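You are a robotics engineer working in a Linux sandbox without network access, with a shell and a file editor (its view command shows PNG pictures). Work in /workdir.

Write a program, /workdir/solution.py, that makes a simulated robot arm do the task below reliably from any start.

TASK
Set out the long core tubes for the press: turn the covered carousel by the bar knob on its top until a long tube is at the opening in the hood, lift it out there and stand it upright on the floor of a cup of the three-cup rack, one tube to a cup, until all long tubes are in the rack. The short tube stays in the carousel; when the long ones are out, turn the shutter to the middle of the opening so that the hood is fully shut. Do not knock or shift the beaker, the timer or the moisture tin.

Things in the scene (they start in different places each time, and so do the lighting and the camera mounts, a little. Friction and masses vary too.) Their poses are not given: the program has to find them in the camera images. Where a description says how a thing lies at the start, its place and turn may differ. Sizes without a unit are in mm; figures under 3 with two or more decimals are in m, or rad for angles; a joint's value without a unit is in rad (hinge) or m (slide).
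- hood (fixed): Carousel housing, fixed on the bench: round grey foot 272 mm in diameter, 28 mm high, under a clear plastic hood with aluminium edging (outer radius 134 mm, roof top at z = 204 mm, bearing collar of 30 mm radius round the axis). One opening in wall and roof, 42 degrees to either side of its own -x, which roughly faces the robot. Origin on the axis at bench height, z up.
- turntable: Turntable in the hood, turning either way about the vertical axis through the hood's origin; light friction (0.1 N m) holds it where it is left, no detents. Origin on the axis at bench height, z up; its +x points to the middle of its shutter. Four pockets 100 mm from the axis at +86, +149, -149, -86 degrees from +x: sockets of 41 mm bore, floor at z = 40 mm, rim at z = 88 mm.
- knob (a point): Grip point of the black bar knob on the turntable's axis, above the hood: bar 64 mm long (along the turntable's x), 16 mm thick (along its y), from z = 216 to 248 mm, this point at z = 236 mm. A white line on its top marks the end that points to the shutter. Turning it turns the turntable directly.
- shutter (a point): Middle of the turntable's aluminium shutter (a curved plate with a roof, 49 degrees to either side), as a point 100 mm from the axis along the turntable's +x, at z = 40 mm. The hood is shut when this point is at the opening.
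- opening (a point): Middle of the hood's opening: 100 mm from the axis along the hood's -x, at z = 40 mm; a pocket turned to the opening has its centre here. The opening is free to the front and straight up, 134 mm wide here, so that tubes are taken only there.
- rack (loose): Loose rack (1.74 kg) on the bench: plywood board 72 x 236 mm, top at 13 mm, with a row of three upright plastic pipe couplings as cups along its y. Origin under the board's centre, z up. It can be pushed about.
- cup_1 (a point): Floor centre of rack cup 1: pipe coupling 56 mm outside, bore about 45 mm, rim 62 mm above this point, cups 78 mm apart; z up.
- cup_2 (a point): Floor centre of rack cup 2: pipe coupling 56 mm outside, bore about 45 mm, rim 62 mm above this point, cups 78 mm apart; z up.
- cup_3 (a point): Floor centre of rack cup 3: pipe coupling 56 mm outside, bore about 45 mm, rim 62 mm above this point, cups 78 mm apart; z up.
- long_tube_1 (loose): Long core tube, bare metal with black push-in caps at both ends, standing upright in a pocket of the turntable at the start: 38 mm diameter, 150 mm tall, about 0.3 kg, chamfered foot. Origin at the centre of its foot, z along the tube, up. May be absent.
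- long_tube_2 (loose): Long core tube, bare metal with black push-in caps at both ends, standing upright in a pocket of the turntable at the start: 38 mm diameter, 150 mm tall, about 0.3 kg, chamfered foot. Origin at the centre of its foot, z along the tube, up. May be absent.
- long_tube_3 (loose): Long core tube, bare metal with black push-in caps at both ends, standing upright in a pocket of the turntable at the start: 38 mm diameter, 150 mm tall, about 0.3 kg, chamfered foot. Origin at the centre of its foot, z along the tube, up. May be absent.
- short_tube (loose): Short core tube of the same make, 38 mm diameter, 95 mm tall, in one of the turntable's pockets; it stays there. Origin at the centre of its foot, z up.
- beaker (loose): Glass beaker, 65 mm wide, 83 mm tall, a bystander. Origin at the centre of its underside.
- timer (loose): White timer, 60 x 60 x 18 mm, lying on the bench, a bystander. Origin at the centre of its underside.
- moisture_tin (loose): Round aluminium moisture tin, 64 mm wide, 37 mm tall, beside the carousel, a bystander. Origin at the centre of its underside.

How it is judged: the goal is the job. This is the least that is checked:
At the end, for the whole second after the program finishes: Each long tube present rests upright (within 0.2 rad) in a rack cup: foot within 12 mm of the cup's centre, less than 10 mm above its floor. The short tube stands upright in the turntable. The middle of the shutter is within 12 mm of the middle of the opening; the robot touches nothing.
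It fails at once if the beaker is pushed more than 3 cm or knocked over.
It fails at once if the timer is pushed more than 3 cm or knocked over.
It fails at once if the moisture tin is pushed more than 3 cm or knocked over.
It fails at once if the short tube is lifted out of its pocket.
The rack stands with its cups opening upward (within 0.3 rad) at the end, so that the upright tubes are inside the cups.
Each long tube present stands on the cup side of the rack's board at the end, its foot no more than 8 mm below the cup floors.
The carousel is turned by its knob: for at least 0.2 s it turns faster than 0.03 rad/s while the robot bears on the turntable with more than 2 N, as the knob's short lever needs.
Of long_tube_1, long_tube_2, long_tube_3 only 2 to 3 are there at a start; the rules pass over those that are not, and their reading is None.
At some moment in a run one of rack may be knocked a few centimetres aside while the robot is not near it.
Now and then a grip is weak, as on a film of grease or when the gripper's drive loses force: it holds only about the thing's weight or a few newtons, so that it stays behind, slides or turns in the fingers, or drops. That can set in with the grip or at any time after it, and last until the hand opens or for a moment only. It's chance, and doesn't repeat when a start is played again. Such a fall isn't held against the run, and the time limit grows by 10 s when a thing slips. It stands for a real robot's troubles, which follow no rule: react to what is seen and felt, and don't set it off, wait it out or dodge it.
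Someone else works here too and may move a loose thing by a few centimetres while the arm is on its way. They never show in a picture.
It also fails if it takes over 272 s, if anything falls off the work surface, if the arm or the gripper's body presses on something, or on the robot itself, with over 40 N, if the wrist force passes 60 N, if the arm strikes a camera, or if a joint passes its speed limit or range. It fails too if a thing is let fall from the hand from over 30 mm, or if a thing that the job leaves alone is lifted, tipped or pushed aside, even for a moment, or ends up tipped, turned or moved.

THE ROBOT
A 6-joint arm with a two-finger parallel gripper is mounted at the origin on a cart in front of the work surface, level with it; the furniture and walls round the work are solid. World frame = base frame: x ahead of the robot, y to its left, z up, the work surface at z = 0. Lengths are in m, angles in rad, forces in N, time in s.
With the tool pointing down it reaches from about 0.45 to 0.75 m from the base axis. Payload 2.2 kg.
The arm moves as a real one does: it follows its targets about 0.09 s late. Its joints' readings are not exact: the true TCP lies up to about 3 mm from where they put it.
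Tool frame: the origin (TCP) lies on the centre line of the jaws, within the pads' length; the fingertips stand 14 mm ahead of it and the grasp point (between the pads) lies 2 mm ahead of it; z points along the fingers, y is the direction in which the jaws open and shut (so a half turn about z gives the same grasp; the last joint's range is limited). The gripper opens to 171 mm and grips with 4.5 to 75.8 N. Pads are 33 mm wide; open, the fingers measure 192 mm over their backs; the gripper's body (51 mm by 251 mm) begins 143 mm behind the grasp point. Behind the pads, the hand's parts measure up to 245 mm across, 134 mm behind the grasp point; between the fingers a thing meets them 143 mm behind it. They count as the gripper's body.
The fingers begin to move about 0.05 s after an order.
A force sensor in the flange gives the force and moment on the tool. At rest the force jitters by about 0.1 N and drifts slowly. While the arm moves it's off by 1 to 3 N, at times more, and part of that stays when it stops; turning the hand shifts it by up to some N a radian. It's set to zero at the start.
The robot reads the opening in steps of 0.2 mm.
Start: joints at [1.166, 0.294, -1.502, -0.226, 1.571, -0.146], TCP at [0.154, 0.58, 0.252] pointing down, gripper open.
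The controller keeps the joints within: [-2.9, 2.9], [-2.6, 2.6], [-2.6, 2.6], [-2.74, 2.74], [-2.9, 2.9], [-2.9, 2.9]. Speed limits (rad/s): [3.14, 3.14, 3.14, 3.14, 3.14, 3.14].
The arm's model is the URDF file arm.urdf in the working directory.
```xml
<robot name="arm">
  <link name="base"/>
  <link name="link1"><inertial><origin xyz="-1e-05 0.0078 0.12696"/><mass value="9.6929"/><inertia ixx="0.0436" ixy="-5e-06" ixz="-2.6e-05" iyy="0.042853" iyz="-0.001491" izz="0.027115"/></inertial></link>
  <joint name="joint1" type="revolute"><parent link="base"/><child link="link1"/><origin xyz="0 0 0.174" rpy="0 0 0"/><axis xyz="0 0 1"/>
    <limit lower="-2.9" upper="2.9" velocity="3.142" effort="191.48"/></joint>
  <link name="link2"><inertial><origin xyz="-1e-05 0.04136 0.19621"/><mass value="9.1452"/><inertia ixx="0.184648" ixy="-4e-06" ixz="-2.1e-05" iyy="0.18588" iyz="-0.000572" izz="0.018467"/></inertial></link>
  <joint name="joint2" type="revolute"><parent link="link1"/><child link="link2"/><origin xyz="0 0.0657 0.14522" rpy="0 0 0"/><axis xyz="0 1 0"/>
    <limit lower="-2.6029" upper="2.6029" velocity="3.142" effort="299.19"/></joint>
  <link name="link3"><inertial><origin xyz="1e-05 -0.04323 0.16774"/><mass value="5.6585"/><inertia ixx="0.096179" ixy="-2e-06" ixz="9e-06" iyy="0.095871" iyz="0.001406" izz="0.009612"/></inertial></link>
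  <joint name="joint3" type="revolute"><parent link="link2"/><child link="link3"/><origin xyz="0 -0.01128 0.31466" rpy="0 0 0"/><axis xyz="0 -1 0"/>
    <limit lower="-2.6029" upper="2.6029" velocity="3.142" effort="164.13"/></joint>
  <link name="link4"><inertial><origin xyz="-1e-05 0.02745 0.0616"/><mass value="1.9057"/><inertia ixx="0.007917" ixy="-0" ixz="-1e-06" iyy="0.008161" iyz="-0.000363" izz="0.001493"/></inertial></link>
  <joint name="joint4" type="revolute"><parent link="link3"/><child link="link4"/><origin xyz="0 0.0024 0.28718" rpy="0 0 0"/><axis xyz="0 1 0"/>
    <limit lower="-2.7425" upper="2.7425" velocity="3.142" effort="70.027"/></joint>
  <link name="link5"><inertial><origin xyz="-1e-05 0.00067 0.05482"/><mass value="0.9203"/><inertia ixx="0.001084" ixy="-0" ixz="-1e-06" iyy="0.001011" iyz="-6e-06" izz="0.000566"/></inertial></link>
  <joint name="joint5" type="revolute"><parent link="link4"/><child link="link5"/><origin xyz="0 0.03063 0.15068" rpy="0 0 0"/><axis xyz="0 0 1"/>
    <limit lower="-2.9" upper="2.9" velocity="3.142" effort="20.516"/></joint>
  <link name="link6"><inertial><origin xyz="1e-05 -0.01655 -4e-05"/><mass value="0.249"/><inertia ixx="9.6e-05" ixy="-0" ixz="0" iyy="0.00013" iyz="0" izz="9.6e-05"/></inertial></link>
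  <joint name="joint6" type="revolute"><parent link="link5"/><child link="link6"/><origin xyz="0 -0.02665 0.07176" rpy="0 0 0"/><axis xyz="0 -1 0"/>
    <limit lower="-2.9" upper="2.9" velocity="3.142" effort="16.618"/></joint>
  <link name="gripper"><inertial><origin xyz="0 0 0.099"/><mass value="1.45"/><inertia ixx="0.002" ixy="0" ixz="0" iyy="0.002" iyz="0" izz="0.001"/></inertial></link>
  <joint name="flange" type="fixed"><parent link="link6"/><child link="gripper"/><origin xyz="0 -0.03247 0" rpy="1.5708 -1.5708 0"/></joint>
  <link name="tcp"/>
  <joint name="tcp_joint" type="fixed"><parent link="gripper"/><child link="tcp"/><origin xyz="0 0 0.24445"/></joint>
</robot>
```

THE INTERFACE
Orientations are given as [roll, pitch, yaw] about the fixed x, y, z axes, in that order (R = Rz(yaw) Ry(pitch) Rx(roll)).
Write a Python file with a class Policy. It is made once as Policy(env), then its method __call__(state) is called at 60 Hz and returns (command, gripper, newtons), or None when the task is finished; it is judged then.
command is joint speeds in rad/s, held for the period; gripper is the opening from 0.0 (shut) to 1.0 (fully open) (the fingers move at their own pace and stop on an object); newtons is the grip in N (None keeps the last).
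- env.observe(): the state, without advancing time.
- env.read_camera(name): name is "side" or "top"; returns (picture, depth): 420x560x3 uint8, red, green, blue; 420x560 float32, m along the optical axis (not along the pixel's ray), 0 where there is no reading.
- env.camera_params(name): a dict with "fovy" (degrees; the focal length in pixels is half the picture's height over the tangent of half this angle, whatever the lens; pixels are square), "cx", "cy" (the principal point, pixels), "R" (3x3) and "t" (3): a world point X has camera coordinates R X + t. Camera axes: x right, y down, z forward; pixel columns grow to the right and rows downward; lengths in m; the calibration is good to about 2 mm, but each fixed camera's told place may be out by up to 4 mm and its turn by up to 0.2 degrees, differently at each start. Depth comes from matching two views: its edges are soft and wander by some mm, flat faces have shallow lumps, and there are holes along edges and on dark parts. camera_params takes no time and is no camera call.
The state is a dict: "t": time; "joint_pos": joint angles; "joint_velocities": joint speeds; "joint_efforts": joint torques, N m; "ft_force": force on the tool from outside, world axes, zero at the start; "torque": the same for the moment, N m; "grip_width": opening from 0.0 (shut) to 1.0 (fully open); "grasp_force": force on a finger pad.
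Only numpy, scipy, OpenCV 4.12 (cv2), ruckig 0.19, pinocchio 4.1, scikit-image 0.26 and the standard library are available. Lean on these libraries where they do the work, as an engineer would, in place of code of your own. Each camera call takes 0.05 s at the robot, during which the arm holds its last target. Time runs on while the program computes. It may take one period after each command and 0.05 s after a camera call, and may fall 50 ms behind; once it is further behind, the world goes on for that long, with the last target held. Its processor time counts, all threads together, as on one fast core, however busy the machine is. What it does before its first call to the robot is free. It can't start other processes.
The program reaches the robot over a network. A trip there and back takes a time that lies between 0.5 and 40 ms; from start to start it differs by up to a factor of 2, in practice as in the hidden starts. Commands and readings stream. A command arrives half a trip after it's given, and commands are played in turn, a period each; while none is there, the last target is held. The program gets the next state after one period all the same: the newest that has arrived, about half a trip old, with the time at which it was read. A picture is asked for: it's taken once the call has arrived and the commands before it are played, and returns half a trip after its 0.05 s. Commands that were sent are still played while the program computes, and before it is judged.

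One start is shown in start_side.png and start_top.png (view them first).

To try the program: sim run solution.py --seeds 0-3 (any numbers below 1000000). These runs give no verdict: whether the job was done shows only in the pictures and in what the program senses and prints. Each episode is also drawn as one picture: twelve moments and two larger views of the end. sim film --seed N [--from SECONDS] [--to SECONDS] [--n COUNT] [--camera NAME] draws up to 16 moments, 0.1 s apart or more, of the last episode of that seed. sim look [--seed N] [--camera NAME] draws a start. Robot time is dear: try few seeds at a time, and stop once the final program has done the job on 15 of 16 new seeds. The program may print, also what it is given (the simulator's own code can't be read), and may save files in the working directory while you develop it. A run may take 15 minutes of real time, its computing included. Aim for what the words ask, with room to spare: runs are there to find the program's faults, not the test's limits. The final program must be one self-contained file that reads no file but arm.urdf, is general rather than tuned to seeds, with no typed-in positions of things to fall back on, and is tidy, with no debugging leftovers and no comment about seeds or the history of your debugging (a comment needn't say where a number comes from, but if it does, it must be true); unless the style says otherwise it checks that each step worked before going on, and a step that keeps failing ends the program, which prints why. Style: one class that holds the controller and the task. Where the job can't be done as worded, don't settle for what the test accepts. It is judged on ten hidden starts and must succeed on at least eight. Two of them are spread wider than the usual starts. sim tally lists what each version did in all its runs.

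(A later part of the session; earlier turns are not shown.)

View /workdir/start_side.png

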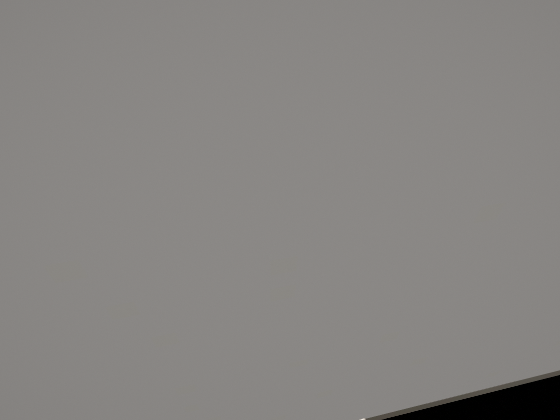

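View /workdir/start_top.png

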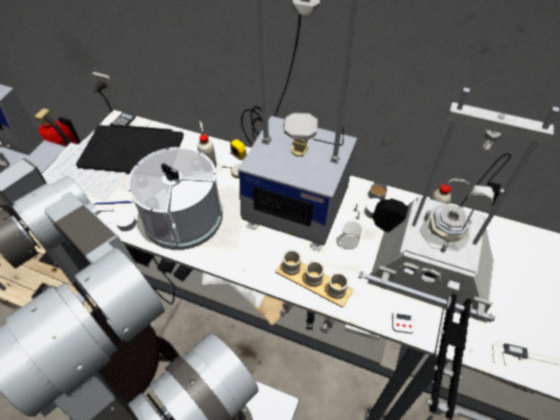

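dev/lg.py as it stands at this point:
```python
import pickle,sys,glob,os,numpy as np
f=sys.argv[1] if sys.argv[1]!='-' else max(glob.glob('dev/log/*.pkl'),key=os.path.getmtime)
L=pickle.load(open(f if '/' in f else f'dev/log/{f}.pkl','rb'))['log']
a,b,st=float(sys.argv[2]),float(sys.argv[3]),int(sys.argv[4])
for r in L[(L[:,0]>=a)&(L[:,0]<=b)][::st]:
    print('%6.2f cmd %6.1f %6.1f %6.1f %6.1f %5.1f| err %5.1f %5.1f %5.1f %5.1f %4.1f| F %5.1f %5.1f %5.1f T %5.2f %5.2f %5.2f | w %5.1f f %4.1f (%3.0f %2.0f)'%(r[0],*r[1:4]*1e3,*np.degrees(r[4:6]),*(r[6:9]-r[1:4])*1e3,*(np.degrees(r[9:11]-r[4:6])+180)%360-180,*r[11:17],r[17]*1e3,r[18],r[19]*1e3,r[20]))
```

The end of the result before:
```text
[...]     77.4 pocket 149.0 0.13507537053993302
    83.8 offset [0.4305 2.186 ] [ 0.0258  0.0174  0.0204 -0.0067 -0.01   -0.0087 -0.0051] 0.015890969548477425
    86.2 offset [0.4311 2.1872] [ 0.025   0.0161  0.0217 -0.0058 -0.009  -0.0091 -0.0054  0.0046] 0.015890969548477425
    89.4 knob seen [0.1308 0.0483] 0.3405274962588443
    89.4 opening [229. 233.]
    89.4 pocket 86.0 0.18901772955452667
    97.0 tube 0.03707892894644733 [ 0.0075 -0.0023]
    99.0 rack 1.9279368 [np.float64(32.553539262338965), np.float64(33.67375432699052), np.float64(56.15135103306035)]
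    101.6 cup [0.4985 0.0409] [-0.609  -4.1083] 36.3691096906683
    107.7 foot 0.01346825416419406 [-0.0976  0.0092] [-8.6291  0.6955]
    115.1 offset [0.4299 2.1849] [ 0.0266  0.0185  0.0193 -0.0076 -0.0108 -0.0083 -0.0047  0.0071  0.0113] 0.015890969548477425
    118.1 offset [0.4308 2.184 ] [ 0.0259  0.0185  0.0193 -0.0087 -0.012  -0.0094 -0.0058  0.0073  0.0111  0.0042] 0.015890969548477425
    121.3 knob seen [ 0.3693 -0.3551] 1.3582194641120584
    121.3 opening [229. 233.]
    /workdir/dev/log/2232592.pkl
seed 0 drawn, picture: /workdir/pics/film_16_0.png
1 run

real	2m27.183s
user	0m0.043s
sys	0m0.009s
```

```bash
cd /workdir; cat > dev/lk.py <<'E'
import pickle,sys,glob,os,numpy as np,cv2
f=sys.argv[1] if sys.argv[1]!='-' else max(glob.glob('dev/log/*.pkl'),key=os.path.getmtime)
L=pickle.load(open(f if '/' in f else f'dev/log/{f}.pkl','rb'))['looks']
a,b=(float(sys.argv[2]),float(sys.argv[3])) if len(sys.argv)>2 else (0,999)
V=[]
L=[l for l in L if a<=l['t']<=b]; k=2 if len(L)>4 else 3.2
for l in L:
    im=cv2.resize(l['rgb'].astype(np.uint8)[100:340,130:400,::-1],None,fx=k,fy=k,interpolation=cv2.INTER_CUBIC)
    cv2.putText(im,'%.1f'%l['t'],(5,20),0,.7,(0,0,255),2); V.append(im)
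n=3 if k==2 else 2
V+=[V[0]*0]*(-len(V)%n)
cv2.imwrite('dev/k.png',np.vstack([np.hstack(V[i:i+n]) for i in range(0,len(V),n)]))
E
python dev/lk.py - 10 999; python dev/lg.py - 18.8 23 8;python dev/lg.py - 29 33 6; python dev/lg.py - 38.5 43 10
```

View /workdir/dev/k.png

```text
 18.80 cmd  510.3  295.4  160.0   49.0   0.0| err  -0.1  -0.3   1.4  -0.0  0.0| F   3.7  -1.1   0.2 T -0.06 -0.13 -0.02 | w  60.0 f  0.0 ( 60 20)
 18.93 cmd  510.3  295.4  160.0   49.0   0.0| err  -0.6  -0.5  -1.1  -0.0  0.1| F   4.1  -1.8  -0.5 T -0.10 -0.13 -0.03 | w  60.0 f  0.0 ( 60 20)
 19.07 cmd  510.3  295.4  160.0   49.0   0.0| err  -0.1  -0.4  -0.6  -0.0  0.1| F   3.8  -1.8   0.3 T -0.09 -0.13 -0.02 | w  60.0 f  0.0 ( 60 20)
 19.20 cmd  510.3  295.4  160.0   49.0   0.0| err  -0.1  -0.3  -0.6  -0.0  0.0| F   3.9  -1.6   0.6 T -0.06 -0.13 -0.01 | w  60.0 f  0.0 ( 60 20)
 19.33 cmd  510.3  295.4  160.0   49.0   0.0| err  -0.3  -0.4  -0.8  -0.0  0.1| F   3.4  -1.5  -0.5 T -0.08 -0.11 -0.03 | w  60.0 f  0.0 ( 60 20)
 19.47 cmd  510.3  295.4  160.0   49.0   0.0| err  -0.2  -0.4  -0.5  -0.0  0.0| F   3.4  -1.6  -0.1 T -0.08 -0.12 -0.02 | w  60.0 f  0.0 ( 60 20)
 19.60 cmd  510.3  295.4  160.0   49.0   0.0| err   0.2  -0.1   0.3  -0.0 -0.0| F   4.2  -1.2   0.2 T -0.07 -0.14 -0.02 | w  60.0 f  0.0 ( 60 20)
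 19.73 cmd  510.3  295.4  160.0   49.0   0.0| err   0.3   0.0   0.5  -0.0 -0.0| F   4.0  -1.4   0.5 T -0.06 -0.13 -0.04 | w  56.5 f  0.0 (  0 20)
 19.87 cmd  510.3  295.4  160.0   49.0   0.0| err   0.3   0.1   0.5   0.0 -0.1| F   3.9  -1.8   0.3 T -0.07 -0.12 -0.03 | w  41.1 f  0.0 (  0 20)
 20.00 cmd  510.3  295.4  160.0   49.0   0.0| err   0.3  -0.0   0.6   0.0 -0.0| F   4.5  -1.6  -0.0 T -0.17 -0.29 -0.02 | w  37.4 f 20.0 (  0 20)
 20.13 cmd  510.3  295.4  160.0   49.0   0.0| err   0.4  -0.1   0.6  -0.0 -0.0| F   4.6  -1.6  -0.1 T -0.18 -0.41 -0.04 | w  37.1 f 60.0 (  0 60)
 20.27 cmd  510.4  295.4  160.0   49.0   0.0| err   0.3  -0.0   0.6   0.0 -0.0| F   4.8  -1.5  -0.3 T -0.18 -0.40 -0.04 | w  37.1 f 60.0 (  0 60)
 20.40 cmd  510.4  295.3  160.0   49.0   0.0| err   0.3  -0.0   0.6   0.0 -0.0| F   4.5  -1.8  -0.2 T -0.19 -0.42 -0.03 | w  37.1 f 60.0 (  0 60)
 20.53 cmd  510.4  295.3  160.6   49.0   0.0| err   0.2   0.1  -0.0   0.0 -0.0| F   5.0  -1.7  -0.2 T -0.23 -0.37 -0.03 | w  37.1 f 60.0 (  0 60)
 20.67 cmd  510.4  295.3  168.1   49.0   0.0| err  -1.0  -0.0  -7.5   0.0  0.1| F   5.3   0.0  -6.4 T  0.14 -0.88 -0.03 | w  37.1 f 60.0 (  0 60)
 20.80 cmd  510.4  295.3  178.8   49.0   0.0| err  -1.5   0.2 -10.0   0.0  0.2| F   3.0  -2.0  -4.6 T -0.06 -0.04 -0.03 | w  37.1 f 60.0 (  0 60)
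 20.93 cmd  510.4  295.3  189.4   49.0   0.0| err   0.2   0.7  -7.3   0.0 -0.1| F   3.7  -1.9  -4.0 T -0.07 -0.17 -0.03 | w  37.1 f 60.0 (  0 60)
 21.07 cmd  510.4  295.3  200.1   49.0   0.0| err  -0.2   0.3  -7.9   0.0 -0.0| F   4.0  -2.1  -4.0 T -0.11 -0.12 -0.01 | w  37.1 f 60.0 (  0 60)
 21.20 cmd  510.4  295.3  210.8   49.0   0.0| err  -0.2   0.3  -8.0   0.0 -0.0| F   3.9  -1.7  -3.5 T -0.07 -0.12 -0.01 | w  37.1 f 60.0 (  0 60)
 21.33 cmd  510.4  295.3  221.4   49.0   0.0| err  -0.1   0.3  -7.9   0.0 -0.0| F   4.5  -1.5  -3.9 T -0.07 -0.12 -0.02 | w  37.1 f 60.0 (  0 60)
 21.47 cmd  510.4  295.3  232.1   49.0   0.0| err  -0.1   0.3  -8.0   0.0 -0.0| F   3.5  -2.1  -4.3 T -0.07 -0.11 -0.03 | w  37.1 f 60.0 (  0 60)
 21.60 cmd  510.4  295.3  242.7   49.0   0.0| err  -0.1   0.3  -7.9   0.0 -0.0| F   4.1  -1.4  -3.9 T -0.09 -0.12 -0.02 | w  37.1 f 60.0 (  0 60)
 21.73 cmd  510.4  295.3  249.6   49.0   0.0| err   0.1   0.3  -4.2   0.0 -0.1| F   3.9  -1.2  -3.9 T -0.06 -0.11 -0.05 | w  37.1 f 60.0 (  0 60)
 21.87 cmd  510.3  295.2  250.0   49.0  -0.0| err   1.1   0.8   2.2   0.0 -0.3| F   4.3  -1.5  -1.8 T -0.05 -0.18 -0.02 | w  37.1 f 60.0 (  0 60)
 22.00 cmd  507.3  289.3  250.0   49.0  -0.0| err   2.6   5.8   0.2   0.0 -0.0| F   4.0  -0.3  -3.6 T  0.07 -0.21 -0.02 | w  37.1 f 60.0 (  0 60)
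 22.13 cmd  498.6  271.9  250.0   49.0  -0.0| err   6.8  14.9  -0.9   0.1  0.1| F   4.5  -0.2  -4.3 T  0.13 -0.22 -0.02 | w  37.1 f 60.0 (  0 60)
 22.27 cmd  488.7  252.1  250.0   49.0  -0.0| err   7.7  16.0  -0.0   0.0  0.1| F   4.0  -0.9  -3.1 T -0.05 -0.13 -0.05 | w  37.1 f 60.0 (  0 60)
 22.40 cmd  481.8  238.4  250.0   49.0  -0.0| err   4.9   9.9   1.0  -0.0 -0.0| F   3.0  -1.7  -3.9 T -0.19 -0.06 -0.02 | w  37.1 f 60.0 (  0 60)
 22.53 cmd  480.7  236.1  250.0   49.0  -0.0| err   0.6   0.8   1.8  -0.1 -0.1| F   3.2  -2.7  -3.7 T -0.29 -0.01 -0.03 | w  37.1 f 60.0 (  0 60)
 22.99 cmd  480.7  233.8  250.0   48.6  -0.0| err   0.2   2.4   0.5   0.4 -0.0| F   3.9  -1.0  -3.7 T -0.03 -0.12 -0.03 | w  37.1 f 60.0 (  0 60)
 29.01 cmd  482.9  -80.7  183.5   -1.8   0.0| err  -0.0   0.1   2.3   0.0  0.0| F   7.9  -8.5  -3.3 T -0.33 -0.23 -0.10 | w  37.1 f 60.0 (  0 60)
 29.11 cmd  482.9  -80.7  181.5   -1.8   0.0| err   0.0   0.1   2.3   0.0  0.0| F   7.5  -8.8  -3.2 T -0.31 -0.24 -0.10 | w  37.1 f 60.0 (  0 60)
 29.21 cmd  482.9  -80.7  179.5   -1.8   0.0| err   0.0   0.1   2.2   0.0  0.0| F   7.6  -9.1  -3.7 T -0.32 -0.24 -0.11 | w  37.1 f 60.0 (  0 60)
 29.31 cmd  482.9  -80.7  177.5   -1.8   0.0| err   0.0   0.1   2.2   0.0  0.0| F   7.2  -8.7  -3.2 T -0.32 -0.25 -0.10 | w  37.1 f 60.0 (  0 60)
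 29.41 cmd  482.9  -80.7  175.5   -1.8   0.0| err   0.0   0.1   2.2   0.0  0.0| F   7.4  -9.1  -3.1 T -0.31 -0.24 -0.09 | w  37.1 f 60.0 (  0 60)
 29.51 cmd  482.9  -80.7  173.5   -1.8   0.0| err   0.0   0.1   2.2   0.0  0.0| F   7.1  -8.2  -3.8 T -0.34 -0.25 -0.09 | w  37.1 f 60.0 (  0 60)
 29.61 cmd  482.9  -80.7  171.5   -1.8   0.0| err   0.0   0.1   2.3   0.0  0.0| F   7.4  -8.1  -4.2 T -0.32 -0.24 -0.10 | w  37.1 f 60.0 (  0 60)
 29.71 cmd  482.9  -80.7  169.5   -1.8   0.0| err   0.0   0.1   2.2   0.0  0.0| F   7.9  -8.5  -3.9 T -0.31 -0.26 -0.09 | w  37.1 f 60.0 (  0 60)
 29.81 cmd  482.9  -80.7  167.5   -1.8   0.0| err   0.0   0.1   2.2   0.0  0.0| F   7.5  -7.8  -3.4 T -0.32 -0.25 -0.10 | w  37.1 f 60.0 (  0 60)
 29.91 cmd  482.9  -80.7  165.5   -1.8   0.0| err   0.0   0.1   2.2   0.0  0.0| F   7.7  -8.3  -4.1 T -0.32 -0.24 -0.09 | w  37.1 f 60.0 (  0 60)
 30.01 cmd  482.9  -80.7  163.5   -1.8   0.0| err   0.0   0.1   2.2   0.0  0.0| F   7.8  -8.5  -3.7 T -0.33 -0.25 -0.10 | w  37.1 f 60.0 (  0 60)
 30.11 cmd  482.9  -80.7  161.5   -1.8   0.0| err   0.0   0.1   2.2   0.0  0.0| F   7.4  -9.0  -3.5 T -0.34 -0.24 -0.09 | w  37.1 f 60.0 (  0 60)
 30.21 cmd  482.9  -80.7  159.5   -1.8   0.0| err   0.0   0.1   2.2   0.0  0.0| F   7.4  -8.9  -3.5 T -0.33 -0.23 -0.09 | w  37.1 f 60.0 (  0 60)
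 30.31 cmd  482.9  -80.7  157.5   -1.8   0.0| err   0.0   0.1   2.2   0.0  0.0| F   7.9  -8.6  -3.4 T -0.34 -0.26 -0.11 | w  37.1 f 60.0 (  0 60)
 30.41 cmd  482.9  -80.7  155.5   -1.8   0.0| err   0.0   0.1   2.2   0.0  0.0| F   8.0  -8.8  -3.6 T -0.33 -0.25 -0.10 | w  37.1 f 60.0 (  0 60)
 30.51 cmd  482.9  -80.7  153.5   -1.8   0.0| err   0.0   0.1   2.2   0.0  0.0| F   7.5  -8.7  -3.8 T -0.34 -0.25 -0.10 | w  37.1 f 60.0 (  0 60)
 30.61 cmd  482.9  -80.7  151.5   -1.8   0.0| err   0.0   0.1   2.2   0.0  0.0| F   7.7  -8.8  -3.5 T -0.32 -0.26 -0.09 | w  37.1 f 60.0 (  0 60)
 30.71 cmd  482.9  -80.7  149.5   -1.8   0.0| err   0.0   0.1   2.2   0.0  0.0| F   7.3  -8.5  -3.4 T -0.31 -0.25 -0.10 | w  37.1 f 60.0 (  0 60)
 30.81 cmd  482.9  -80.7  147.5   -1.8   0.0| err   0.0   0.1   2.2   0.0  0.0| F   7.3  -8.5  -3.1 T -0.32 -0.25 -0.09 | w  37.1 f 60.0 (  0 60)
 30.91 cmd  482.9  -80.7  145.5   -1.8   0.0| err   0.0   0.1   2.2   0.0  0.0| F   7.3  -8.9  -3.2 T -0.32 -0.24 -0.10 | w  37.1 f 60.0 (  0 60)
 31.01 cmd  482.9  -80.7  143.5   -1.8   0.0| err   0.0   0.1   2.2   0.0  0.0| F   7.7  -8.5  -3.7 T -0.33 -0.25 -0.10 | w  37.1 f 60.0 (  0 60)
 31.11 cmd  482.9  -80.7  141.5   -1.8   0.0| err   0.0   0.1   2.2   0.0  0.0| F   7.4  -8.8  -3.7 T -0.32 -0.24 -0.09 | w  37.1 f 60.0 (  0 60)
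 31.21 cmd  482.9  -80.7  139.5   -1.8   0.0| err   0.0   0.1   2.2   0.0  0.0| F   7.5  -8.6  -3.5 T -0.32 -0.24 -0.11 | w  37.1 f 60.0 (  0 60)
 31.31 cmd  482.9  -80.7  137.5   -1.8   0.0| err   0.0   0.1   2.2   0.0  0.0| F   8.1  -8.3  -3.9 T -0.32 -0.26 -0.10 | w  37.1 f 60.0 (  0 60)
 31.41 cmd  482.9  -80.7  135.5   -1.8   0.0| err   0.0   0.1   2.2   0.0  0.0| F   7.6  -8.5  -3.2 T -0.31 -0.25 -0.08 | w  37.1 f 60.0 (  0 60)
 31.51 cmd  482.9  -80.7  133.5   -1.8   0.0| err   0.0   0.1   2.2   0.0  0.0| F   7.2  -8.3  -3.1 T -0.31 -0.23 -0.10 | w  37.1 f 60.0 (  0 60)
 31.61 cmd  482.9  -80.7  131.5   -1.8   0.0| err   0.0   0.1   2.2   0.0  0.0| F   7.5  -8.5  -3.3 T -0.33 -0.25 -0.10 | w  37.1 f 60.0 (  0 60)
 31.71 cmd  482.8  -80.6  130.1   -1.8   0.0| err   1.7  -0.2   3.3   0.0 -0.3| F   3.4  -6.7   8.7 T  0.39  1.09 -0.08 | w  37.1 f 60.0 (  0 60)
 31.81 cmd  482.8  -80.6  130.1   -1.8   0.0| err   2.8  -0.3   3.3   0.0 -0.5| F  -2.3  -5.2  20.3 T  1.06  2.78 -0.01 | w  37.1 f 60.0 (  0 60)
 31.91 cmd  482.8  -80.6  130.1   -1.8   0.0| err   2.9  -0.3   3.3   0.1 -0.5| F  -2.0  -5.8  19.5 T  1.05  2.83 -0.01 | w  37.1 f 60.0 (  0 60)
 32.01 cmd  482.8  -80.6  130.1   -1.8   0.0| err   2.9  -0.3   3.3   0.1 -0.5| F  -2.5  -5.5  19.7 T  1.03  2.83 -0.01 | w  37.1 f 60.0 (  0 60)
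 32.11 cmd  482.8  -80.6  130.1   -1.8   0.0| err   2.8  -0.5   3.2   0.0 -0.5| F   8.3  -8.8   3.2 T -0.39 -0.37 -0.10 | w  38.0 f  0.0 ( 55 60)
 32.21 cmd  482.8  -80.6  130.1   -1.8   0.0| err   1.0   0.2   0.9   0.0 -0.2| F   7.6  -8.0  -0.2 T -0.24 -0.23 -0.08 | w  47.8 f  0.0 ( 55 60)
 32.31 cmd  482.8  -80.6  130.1   -1.8   0.0| err   1.0  -0.0   0.9   0.0 -0.2| F   8.3  -9.0  -0.2 T -0.34 -0.25 -0.12 | w  54.0 f  0.0 ( 55 60)
 32.41 cmd  482.8  -80.6  130.1   -1.8   0.0| err   0.7   0.0   0.7   0.0 -0.1| F   7.5  -8.4   0.5 T -0.36 -0.24 -0.09 | w  54.9 f  0.0 ( 55 60)
 32.51 cmd  482.8  -80.6  130.1   -1.8   0.0| err   0.4   0.1   0.5   0.0 -0.1| F   7.6  -8.4   0.0 T -0.32 -0.24 -0.09 | w  54.9 f  0.0 ( 55 60)
 32.61 cmd  482.8  -80.6  131.1   -1.8   0.0| err   0.3   0.2  -0.7   0.0 -0.0| F   7.6  -8.8   0.3 T -0.32 -0.25 -0.09 | w  54.9 f  0.0 ( 55 60)
 32.71 cmd  482.8  -80.6  137.8   -1.8   0.0| err  -0.9   0.5  -8.0   0.0  0.2| F   8.1  -8.6  -0.1 T -0.32 -0.30 -0.09 | w  54.9 f  0.0 ( 55 60)
 32.81 cmd  482.8  -80.6  152.5   -1.8   0.0| err  -3.0   1.3 -18.9   0.0  0.5| F   7.2  -8.6  -2.0 T -0.31 -0.22 -0.10 | w  54.9 f  0.0 ( 55 60)
 32.91 cmd  482.8  -80.6  175.2   -1.8   0.0| err  -2.4   1.1 -27.1   0.0  0.5| F   8.0  -9.0  -1.9 T -0.34 -0.29 -0.09 | w  54.9 f  0.0 ( 55 60)
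 38.51 cmd  575.9  370.8  241.0  -45.0  -0.0| err  -0.1  -0.1  -0.7  -0.0  0.0| F   5.3 -15.4  -0.0 T -0.55 -0.19 -0.15 | w  50.0 f  0.0 ( 50 20)
 38.67 cmd  575.9  370.8  241.0  -45.0  -0.0| err  -0.1  -0.0  -0.5  -0.0  0.0| F   5.4 -14.9  -0.1 T -0.55 -0.19 -0.14 | w  50.0 f  0.0 ( 50 20)
 38.84 cmd  575.9  370.8  241.0  -45.0  -0.0| err   0.2   0.1   0.3  -0.0 -0.0| F   5.3 -15.3   0.0 T -0.55 -0.18 -0.16 | w  49.8 f  0.0 (  0 15)
 39.01 cmd  575.9  370.8  241.0  -45.0  -0.0| err   0.1   0.1   0.4  -0.0 -0.0| F   5.5 -15.3   0.1 T -0.54 -0.19 -0.15 | w  33.2 f  0.0 (  0 15)
 39.17 cmd  575.9  370.8  241.0  -45.0  -0.0| err   0.1   0.0   0.4  -0.1 -0.0| F   3.6 -15.6   2.7 T -0.75  0.24 -0.28 | w  16.1 f 14.8 (  0 15)
 39.34 cmd  575.9  370.8  241.0  -45.0  -0.0| err   0.2  -0.1   0.4   0.0 -0.0| F   5.9 -15.5  -0.6 T -0.55 -0.36 -0.14 | w  15.9 f 15.0 (  0 15)
 39.51 cmd  575.9  370.8  241.0  -45.0  -0.0| err   0.2  -0.1   0.4   0.0 -0.0| F   5.4 -15.6  -0.5 T -0.61 -0.30 -0.17 | w  15.9 f 35.0 (  0 35)
 39.67 cmd  575.9  370.8  241.0  -45.0  -0.0| err   0.2  -0.1   0.4   0.0 -0.0| F   5.6 -15.5  -0.3 T -0.58 -0.32 -0.15 | w  15.9 f 35.0 (  0 35)
 39.84 cmd  575.9  370.8  241.0  -44.9  -0.0| err   0.2  -0.1   0.4  -0.1 -0.0| F   6.0 -15.2  -1.0 T -0.52 -0.46 -0.12 | w  15.9 f 35.0 (  0 35)
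 40.01 cmd  575.9  370.8  241.0  -41.8  -0.0| err   0.1  -0.1   0.4  -2.4 -0.0| F   6.2 -15.1  -1.4 T -0.47 -0.50 -0.30 | w  15.9 f 35.0 (  0 35)
 40.17 cmd  576.0  370.8  241.0  -35.4  -0.0| err   0.1  -0.1   0.4  -4.2 -0.0| F   7.5 -13.6  -0.9 T -0.40 -0.64 -0.27 | w  15.9 f 35.0 (  0 35)
 40.34 cmd  576.1  370.9  241.0  -28.7  -0.0| err   0.0  -0.1   0.5  -4.4 -0.0| F   8.5 -12.9  -1.8 T -0.29 -0.81 -0.23 | w  15.9 f 35.0 (  0 35)
 40.51 cmd  576.2  370.9  241.0  -22.0  -0.0| err  -0.1  -0.1   0.4  -4.4 -0.0| F   9.3 -12.0  -3.1 T -0.25 -0.88 -0.24 | w  15.9 f 35.0 (  0 35)
 40.67 cmd  576.4  371.0  241.0  -15.3  -0.0| err  -0.3  -0.2   0.5  -4.4 -0.0| F  10.2 -10.5  -5.4 T -0.07 -1.15 -0.23 | w  15.9 f 35.0 (  0 35)
 40.84 cmd  576.6  371.1  241.0   -8.6  -0.0| err  -0.4  -0.3   0.5  -4.3 -0.0| F   7.9  -9.4  -3.3 T -0.30 -0.66 -0.20 | w  15.9 f 35.0 (  0 35)
 41.01 cmd  576.6  371.1  241.0   -2.0  -0.0| err  -0.4  -0.2   0.5  -4.3  0.0| F   7.8  -8.3  -3.4 T -0.37 -0.51 -0.20 | w  15.9 f 35.0 (  0 35)
 41.17 cmd  576.7  371.2  241.0    4.7  -0.0| err  -0.5  -0.2   0.4  -4.3  0.0| F   8.0  -7.3  -2.9 T -0.35 -0.50 -0.19 | w  15.9 f 35.0 (  0 35)
 41.34 cmd  576.7  371.2  241.0   11.4  -0.0| err  -0.5  -0.2   0.4  -4.3  0.0| F   7.5  -5.6  -3.4 T -0.32 -0.44 -0.18 | w  15.9 f 35.0 (  0 35)
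 41.51 cmd  576.7  371.2  241.0   16.8  -0.0| err  -0.5  -0.2   0.5  -3.2  0.0| F   6.5  -4.8  -3.5 T -0.31 -0.38 -0.13 | w  15.9 f 35.0 (  0 35)
 41.67 cmd  576.7  371.2  241.0   18.0  -0.0| err  -0.5  -0.2   0.4  -0.5  0.0| F   6.0  -4.7  -3.1 T -0.35 -0.29 -0.10 | w  15.9 f 35.0 (  0 35)
 41.84 cmd  576.6  371.2  241.0   18.0  -0.0| err  -0.5  -0.2   0.4  -0.0  0.0| F   2.6  -6.0  -0.9 T -0.79  0.60 -0.14 | w  15.9 f 35.0 (  0 35)
 42.01 cmd  576.4  371.1  241.0   18.0  -0.0| err  -0.2  -0.1   0.4   0.0  0.0| F   2.3  -6.4  -0.3 T -0.85  0.73 -0.15 | w  15.9 f 35.0 (  0 35)
 42.17 cmd  576.1  371.0  241.0   18.0  -0.0| err   0.1   0.0   0.4   0.0  0.0| F   1.2  -7.1   0.6 T -1.10  1.16 -0.14 | w  15.9 f 35.0 (  0 35)
 42.34 cmd  576.1  371.0  241.0   18.0  -0.0| err   1.1   0.3   1.2   0.0 -0.2| F   6.8  -6.5   0.1 T -0.27 -0.22 -0.06 | w  21.0 f  0.0 ( 50 35)
 42.51 cmd  576.1  371.0  241.0   18.0  -0.0| err   0.8   0.3   0.9   0.0 -0.1| F   6.9  -5.9   0.0 T -0.23 -0.22 -0.07 | w  41.0 f  0.0 ( 50 35)
 42.67 cmd  576.1  371.0  241.0   18.0  -0.0| err   0.6   0.3   0.9   0.0 -0.1| F   7.1  -5.4   0.3 T -0.22 -0.21 -0.05 | w  49.8 f  0.0 ( 50 35)
 42.84 cmd  576.1  371.0  244.4   18.0  -0.0| err   0.2   0.1  -2.7   0.0 -0.0| F   7.4  -5.1   0.6 T -0.17 -0.23 -0.09 | w  50.0 f  0.0 ( 50 35)
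```

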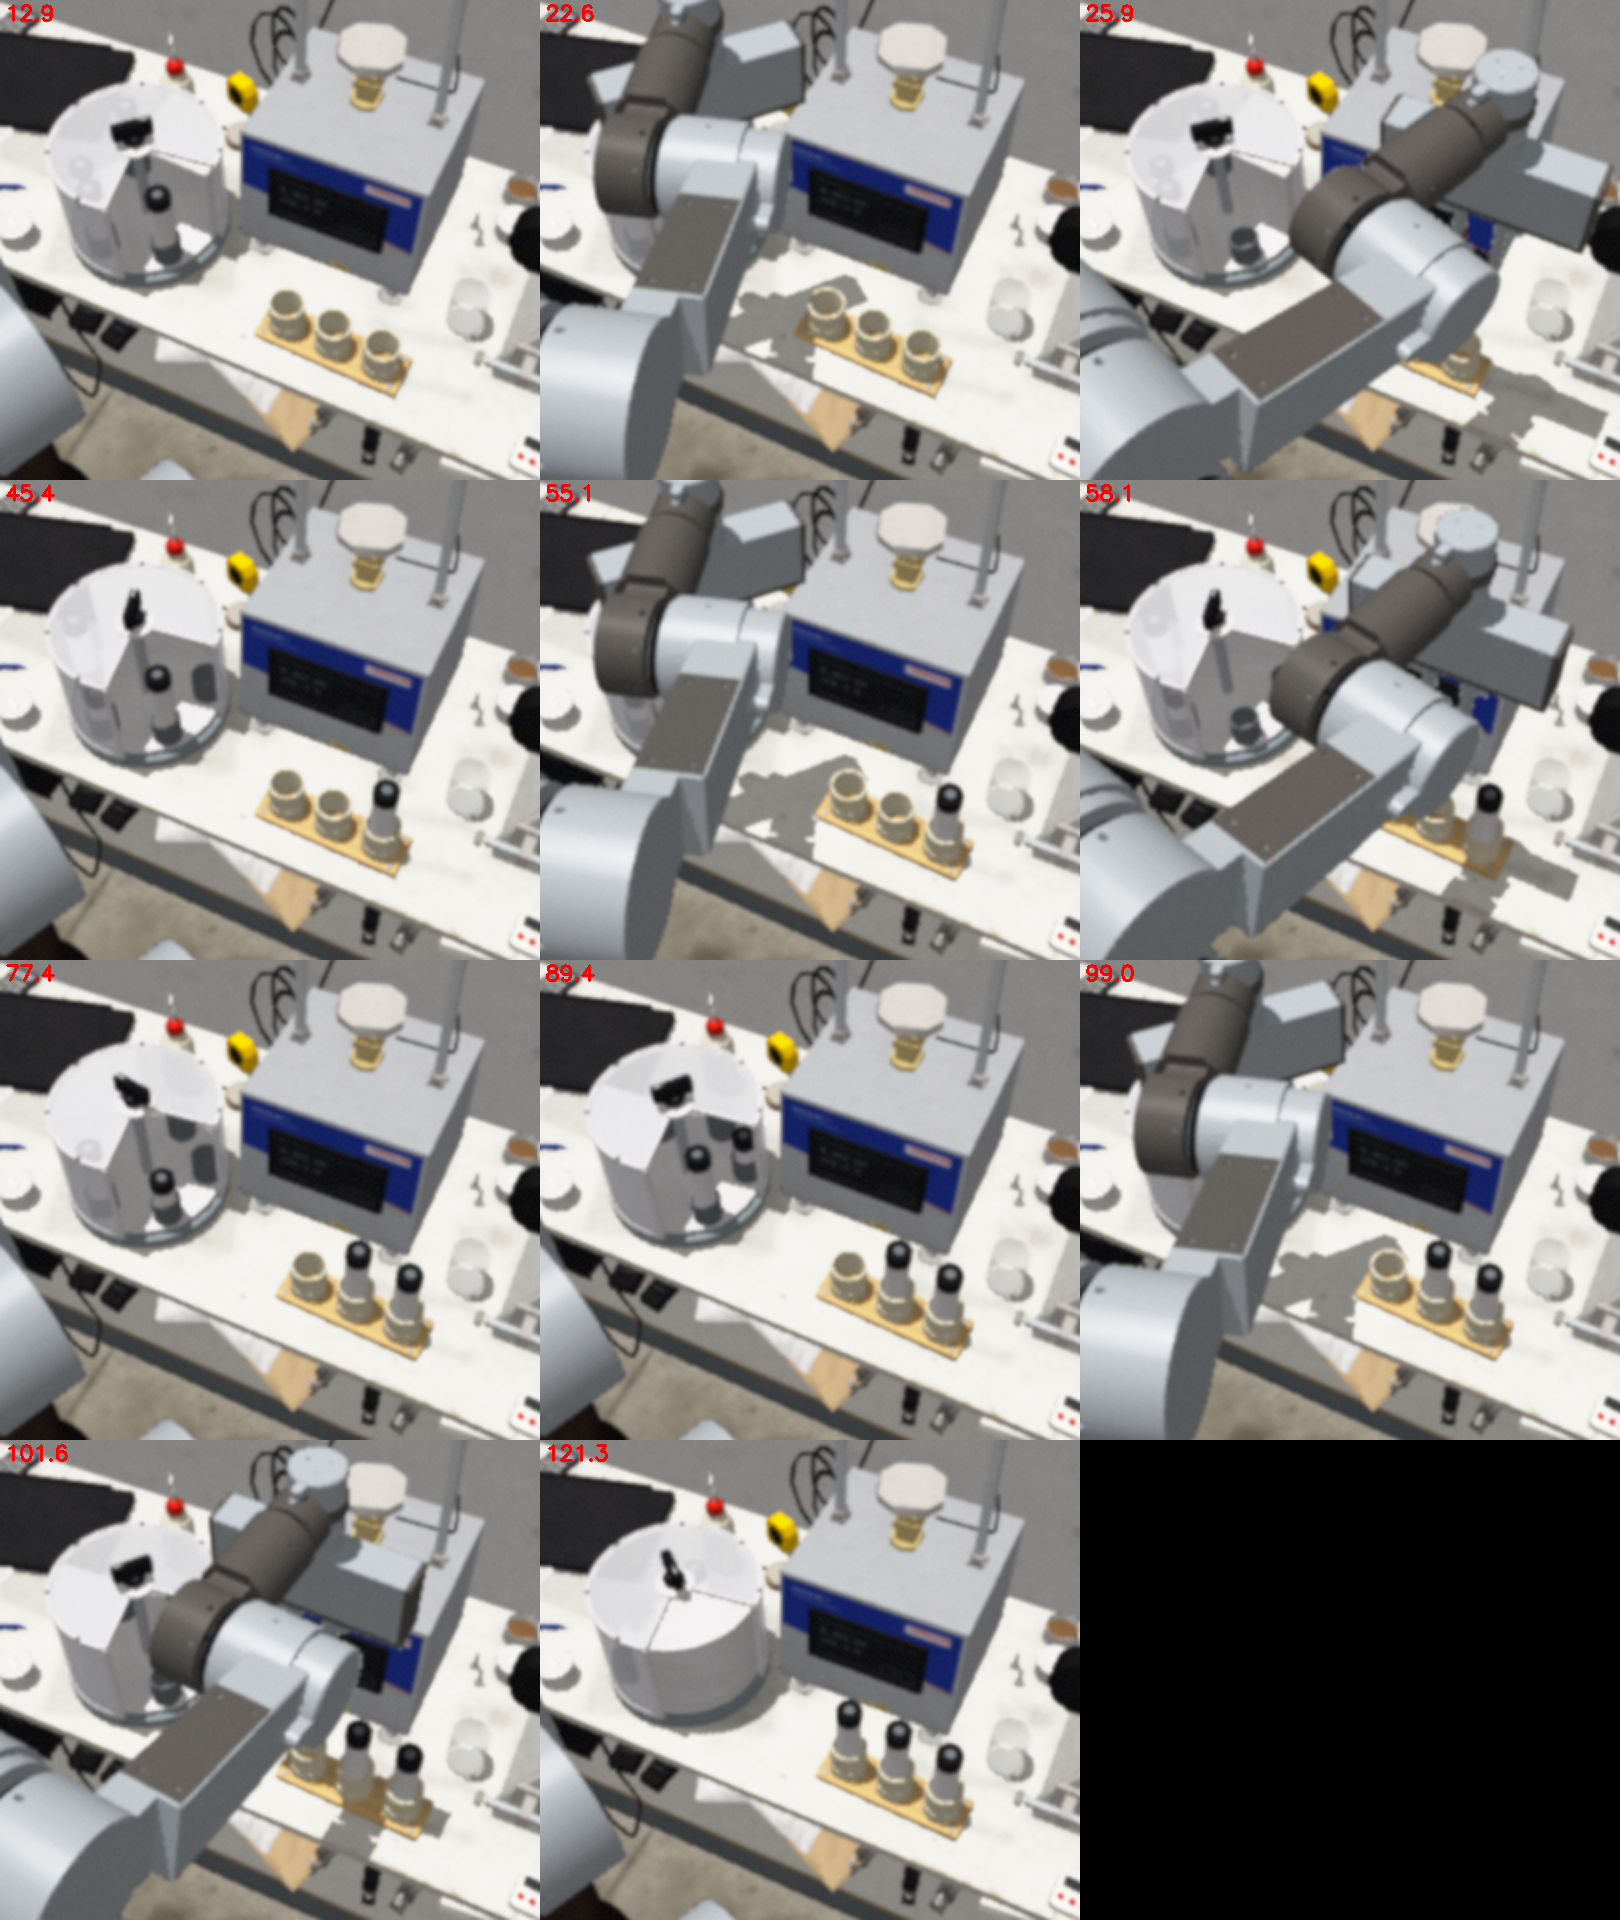

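```bash
cd /workdir; time dev/go 1-6 > dev/out1.txt; grep -v -e offset -e '^     \[' dev/out1.txt | sed 's/np.float64//g' | cut -c1-220
```

```text
seed 1: ran (124.13 s, 0.38 s of it while the program computed)
  peaks (forces smoothed over 0.04 s; joint_speed as a share of its limit): {'wrist_N': 37.94, 'joint_speed': 0.62}; upsets: ['rack knocked at 38.6 s']
  printed:
    0.0 rack 2.177049 [(65.86419220106528), (65.93048528432979), (61.45812498022277)]
    0.0 hood [0.5643 0.4161] 273.2177724356532 cups [[ 0.4573 -0.059 ]
    13.9 knob seen [0.1985 0.4598] 4.899619646620197
    13.9 opening [251.  252.5]
    13.9 pocket 274.0 0.1889136506417367
    21.5 tube 0.03707892894644733 [ 0.0136 -0.0033]
    23.7 rack 2.216405 [(65.8564902665228), (65.93762823310595), (61.45880751116541)]
    27.0 cup [ 0.4573 -0.0589] [ 0.4319 -0.8147] 32.050834534834074
    33.1 foot 0.013407103060399106 [-0.1007  0.0421] [-14.4006   5.2251]
    46.5 knob seen [-1.6851 -0.374 ] -3.3060432061323595
    46.5 opening [251.  255.5]
    46.5 pocket 211.0 0.1903276644387868
    54.2 tube 0.03707892894644733 [ 0.0332 -0.0012]
    56.3 rack 2.0803833 [(33.620605935428905), (65.20454834032643), (63.032542043085506)]
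    59.4 cup [ 0.4412 -0.007 ] [ 0.8391 -0.7201] 29.33370615359962
    65.4 foot 0.013416896331830297 [-0.1094  0.0317] [-16.2181   3.744 ]
    78.7 knob seen [ 0.3071 -0.6016] -3.7313563201482123
    78.7 opening [251. 255.]
    78.7 pocket 149.0 0.18872197823874837
    86.3 tube 0.03707892894644733 [0.0077 0.0008]
    88.5 rack 1.9019587 [(33.858321490173246), (37.669671528703915), (63.59960472211682)]
    91.0 cup [0.4436 0.0708] [ 0.2621 -1.0613] 26.774913200939395
    97.0 foot 0.013400490342404592 [-0.0381  0.0002] [-7.6083 -0.1148]
    110.1 knob seen [0.1047 0.2704] 4.18795746389635
    110.1 opening [251.  255.5]
    110.1 pocket 86.0 0.13398917073664096
    122.6 knob seen [-0.3207  0.3102] -2.63310651469772
    122.6 opening [251. 255.]
    /workdir/dev/log/2234349.pkl
seed 2: ran (103.04 s, 0.32 s of it while the program computed)
  peaks (forces smoothed over 0.04 s; joint_speed as a share of its limit): {'wrist_N': 14.26, 'joint_speed': 0.57}; upsets: ['rack knocked at 45.7 s', 'rack was moved 19 mm at 53.8 s']
  printed:
    0.0 rack 2.2162356 [(65.03559698914714), (63.40452572563058), (63.83908700927187)]
    0.0 hood [0.5655 0.3726] 228.62483090154217 cups [[ 0.5046 -0.1517]
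    14.0 knob seen [-0.4625  0.0928] -169.43022600074184
    14.0 opening [237.5 237.5]
    14.0 pocket 86.0 0.13148141223721144
    25.9 knob seen [-0.7064 -0.2879] -3.5984226635722267
    25.9 opening [237.5 234.5]
    25.9 pocket 149.0 0.0758597896928006
    37.8 knob seen [-0.0748  0.3362] 2.659781153867665
    37.8 opening [237.5 234.5]
    37.8 pocket 211.0 0.18670523751435852
    45.4 tube 0.03707892894644733 [ 0.0368 -0.0082]
    47.5 rack 2.1297374 [(64.19225867137837), (55.6843289293983), (25.672659820498986)]
    51.5 cup [ 0.552  -0.1829] [-1.15   -4.0327] 27.35454358172705
    54.4 foot 0.07529154628795431 [-0.0241  0.0141] [-3.6613  2.3398]
    68.0 knob seen [-1.0105  0.9692] 168.814368735678
    68.0 opening [237.5 233.5]
    68.0 pocket 274.0 0.18723647409218214
    75.6 tube 0.03707892894644733 [ 0.0169 -0.0059]
    77.7 rack 2.0147293 [(56.323954016428736), (42.34962384563924), (21.739680552487957)]
    81.1 cup [ 0.5588 -0.0883] [-0.0407 -0.1187] 31.0223642075353
    87.2 foot 0.013501049591948644 [-0.0706  0.0338] [-7.0815  3.3118]
    101.5 knob seen [-0.636   0.0458] 1.1748171075990985
    101.5 opening [237.5 234.5]
    /workdir/dev/log/2234258.pkl
seed 3: ran (101.72 s, 0.22 s of it while the program computed)
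  peaks (forces smoothed over 0.04 s; joint_speed as a share of its limit): {'wrist_N': 24.86, 'joint_speed': 0.59}; upsets: ['rack was moved 25 mm at 24.7 s', 'rack knocked at 37.8 s']
  printed:
    0.0 rack 2.1810553 [(73.35203412433178), (71.88444907173785), (73.05880139889754)]
    0.0 hood [0.5529 0.3669] 243.69879522025803 cups [[ 0.4743 -0.109 ]
    14.1 knob seen [-0.1016 -0.6111] 4.707609211229973
    14.1 opening [248.  249.5]
    14.1 pocket 86.0 0.18629052035081406
    21.7 tube 0.03707892894644733 [ 0.0324 -0.0104]
    23.9 rack 2.2157645 [(73.1807228961286), (71.8775383949557), (73.08606388851746)]
    27.2 cup [ 0.4742 -0.109 ] [ 7.5464 -5.8928] 9.605236084829999
    30.1 foot 0.07490374266312144 [-0.0252  0.0111] [-4.9471  2.2228]
    44.0 knob seen [ 0.1789 -1.2372] -1.5502291274209032
    44.0 opening [248.  247.5]
    44.0 pocket 149.0 0.18675562787027844
    51.7 tube 0.03707892894644733 [ 0.0256 -0.0063]
    53.8 rack 2.341021 [(76.98882800689306), (75.01607176968095), (74.23291133215585)]
    56.5 cup [ 0.4127 -0.0149] [  8.3462 -23.9536] 24.06969741476446
    62.6 foot 0.013519484502863333 [-0.8714 -0.7382] [-15.7724   3.7019]
    75.9 knob seen [-0.1312 -0.6568] -0.3968964434102797
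    75.9 opening [248. 247.]
    75.9 pocket 211.0 0.07796405911869586
    87.8 knob seen [-0.3717 -0.1529] 2.911821987536908
    87.8 opening [248. 245.]
    87.8 pocket 274.0 0.13327691675346354
    100.2 knob seen [-0.3332 -0.1176] -2.3987209839560197
    100.2 opening [248.  247.5]
    /workdir/dev/log/2234164.pkl
seed 4: ran (107.31 s, 0.28 s of it while the program computed)
  peaks (forces smoothed over 0.04 s; joint_speed as a share of its limit): {'wrist_N': 17.26, 'joint_speed': 0.53}
  printed:
    0.0 rack 2.305838 [(86.19355789320441), (80.08283101623691), (78.53247203148244)]
    0.0 hood [0.5804 0.3843] 235.42184120319524 cups [[ 0.472  -0.1975]
    14.3 knob seen [-0.7669 -0.4134] -1.225875931770083
    14.3 opening [234.5 233.5]
    14.3 pocket 274.0 0.07558484282841493
    26.4 knob seen [-0.3301 -1.2255] 2.4297238772300083
    26.4 opening [234.5 235.5]
    26.4 pocket 211.0 0.18582114533168692
    34.1 tube 0.03707892894644733 [ 0.0252 -0.0103]
    36.2 rack 2.3310173 [(86.27817685901795), (80.26032109288082), (78.5904420452859)]
    40.3 cup [ 0.472  -0.1975] [ 1.0503 -0.8809] 36.76718058529571
    46.4 foot 0.013473602688887865 [-0.0964  0.087 ] [-7.353   6.8529]
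    60.1 knob seen [-0.4255 -1.147 ] -2.86729067676463
    60.1 opening [234.5 235.5]
    60.1 pocket 149.0 0.18823901517827535
    67.8 tube 0.03707892894644733 [ 0.0194 -0.0061]
    69.9 rack 2.0767338 [(58.45293230516042), (80.36755495998483), (78.47822389096764)]
    73.5 cup [ 0.4792 -0.1202] [ 0.33   -1.2438] 31.229650285146008
    79.6 foot 0.013473105885470793 [-0.0873  0.0573] [-7.4537  5.124 ]
    93.2 knob seen [-0.6199 -0.9221] 0.6322198511574056
    93.2 opening [234.5 237. ]
    93.2 pocket 86.0 0.13369933169161752
    105.8 knob seen [ 0.0633 -0.0479] -0.16161754753935553
    105.8 opening [234.5 234.5]
    /workdir/dev/log/2234187.pkl
seed 5: ran (106.79 s, 0.26 s of it while the program computed)
  peaks (forces smoothed over 0.04 s; joint_speed as a share of its limit): {'wrist_N': 21.13, 'joint_speed': 0.38}; upsets: ['rack knocked at 22.1 s']
  printed:
    0.0 rack 2.1641662 [(84.1952889532216), (81.33716229145925), (78.14447680395925)]
    0.0 hood [0.579  0.4036] 229.92316551073543 cups [[ 0.4882 -0.112 ]
    13.8 knob seen [ 0.0964 -0.2297] 4.387975820347253
    13.8 opening [244.5 243.5]
    13.8 pocket 86.0 0.07398448976105687
    26.5 knob seen [ 0.2585 -0.3219] -4.103651715712213
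    26.5 opening [244.5 239.5]
    26.5 pocket 149.0 0.13489536102531297
    38.4 knob seen [-0.4618 -0.5549] -0.42130215422777584
    38.4 opening [244.5 240. ]
    38.4 pocket 211.0 0.1875576643959913
    46.1 tube 0.03760862793139658 [ 0.0261 -0.0099]
    48.2 rack 2.222753 [(81.77983248475996), (71.00737922928958), (68.89229655277488)]
    52.0 cup [ 0.5572 -0.1283] [-1.1364 -0.4155] 46.69642365726631
    58.0 foot 0.01556448008744804 [-0.2061  0.0845] [-13.6732   5.7382]
    71.7 knob seen [-0.5369  0.0547] 3.0296627623645063
    71.7 opening [244.5 239.5]
    71.7 pocket 274.0 0.18723892770147788
    79.3 tube 0.03707892894644733 [ 0.0105 -0.0015]
    81.5 rack 1.9866433 [(59.25142055315352), (70.76626941274543), (68.77455387723128)]
    84.7 cup [ 0.5551 -0.0504] [-0.4836 -0.4022] 43.603419007763286
    90.8 foot 0.013539905969776334 [-0.0776  0.0256] [-7.3881  2.4187]
    105.3 knob seen [-0.0432  0.8671] -2.4867429969066377
    105.3 opening [244.5 240. ]
    /workdir/dev/log/2235577.pkl
seed 6: ran (102.08 s, 0.35 s of it while the program computed)
  peaks (forces smoothed over 0.04 s; joint_speed as a share of its limit): {'wrist_N': 38.22, 'joint_speed': 0.57}; upsets: ['rack knocked at 8.3 s']
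  printed:
    0.0 rack 2.3239498 [(67.03208975390068), (62.93013488537427), (62.288434581892005)]
    0.0 hood [0.5637 0.3761] 255.15457369031435 cups [[ 0.449  -0.1766]
    14.0 knob seen [-0.0104 -0.8858] -0.2838910348137146
    14.0 opening [239. 240.]
    14.0 pocket 274.0 0.18770130037523547
    21.6 tube 0.03707892894644733 [ 0.0223 -0.005 ]
    23.7 rack 2.22318 [(65.31594561181856), (60.81601657795024), (61.510688627245436)]
    27.4 cup [ 0.4499 -0.1281] [-0.1986 -0.7229] 27.748411974889994
    30.5 foot 0.07154977378006477 [-0.0934  0.0463] [-6.3292  3.4753]
    43.9 knob seen [ 0.2877 -1.0852] 0.4865230974829192
    43.9 opening [239.  243.5]
    43.9 pocket 211.0 0.18742899633756327
    51.5 tube 0.03707892894644733 [ 0.0179 -0.0064]
    53.6 rack 2.2487388 [(65.66904261652562), (60.43654778450429), (61.53791698475291)]
    56.7 cup [ 0.4633 -0.0516] [-0.2231 -0.8912] 25.841453771090944
    62.8 foot 0.013579316824631094 [-0.1572  0.0443] [-14.5263   4.0751]
    76.0 knob seen [ 0.0674 -1.2751] -1.6120442134228956
    76.0 opening [239.  243.5]
    76.0 pocket 149.0 0.13220682098814995
    88.0 knob seen [ 0.2986 -0.9211] 2.4256300395038877
    88.0 opening [239.  243.5]
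    88.0 pocket 86.0 0.07634474178583761
    100.5 knob seen [ 0.402  -0.0019] -1.2950188167803
    100.5 opening [239. 243.]
    /workdir/dev/log/2235342.pkl
seed 1 drawn, picture: /workdir/pics/film_22_1.png
seed 2 drawn, picture: /workdir/pics/film_22_2.png
seed 3 drawn, picture: /workdir/pics/film_22_3.png
seed 4 drawn, picture: /workdir/pics/film_22_4.png
seed 5 drawn, picture: /workdir/pics/film_22_5.png
seed 6 drawn, picture: /workdir/pics/film_22_6.png
6 run

real	4m55.677s
user	0m0.030s
sys	0m0.007s
```

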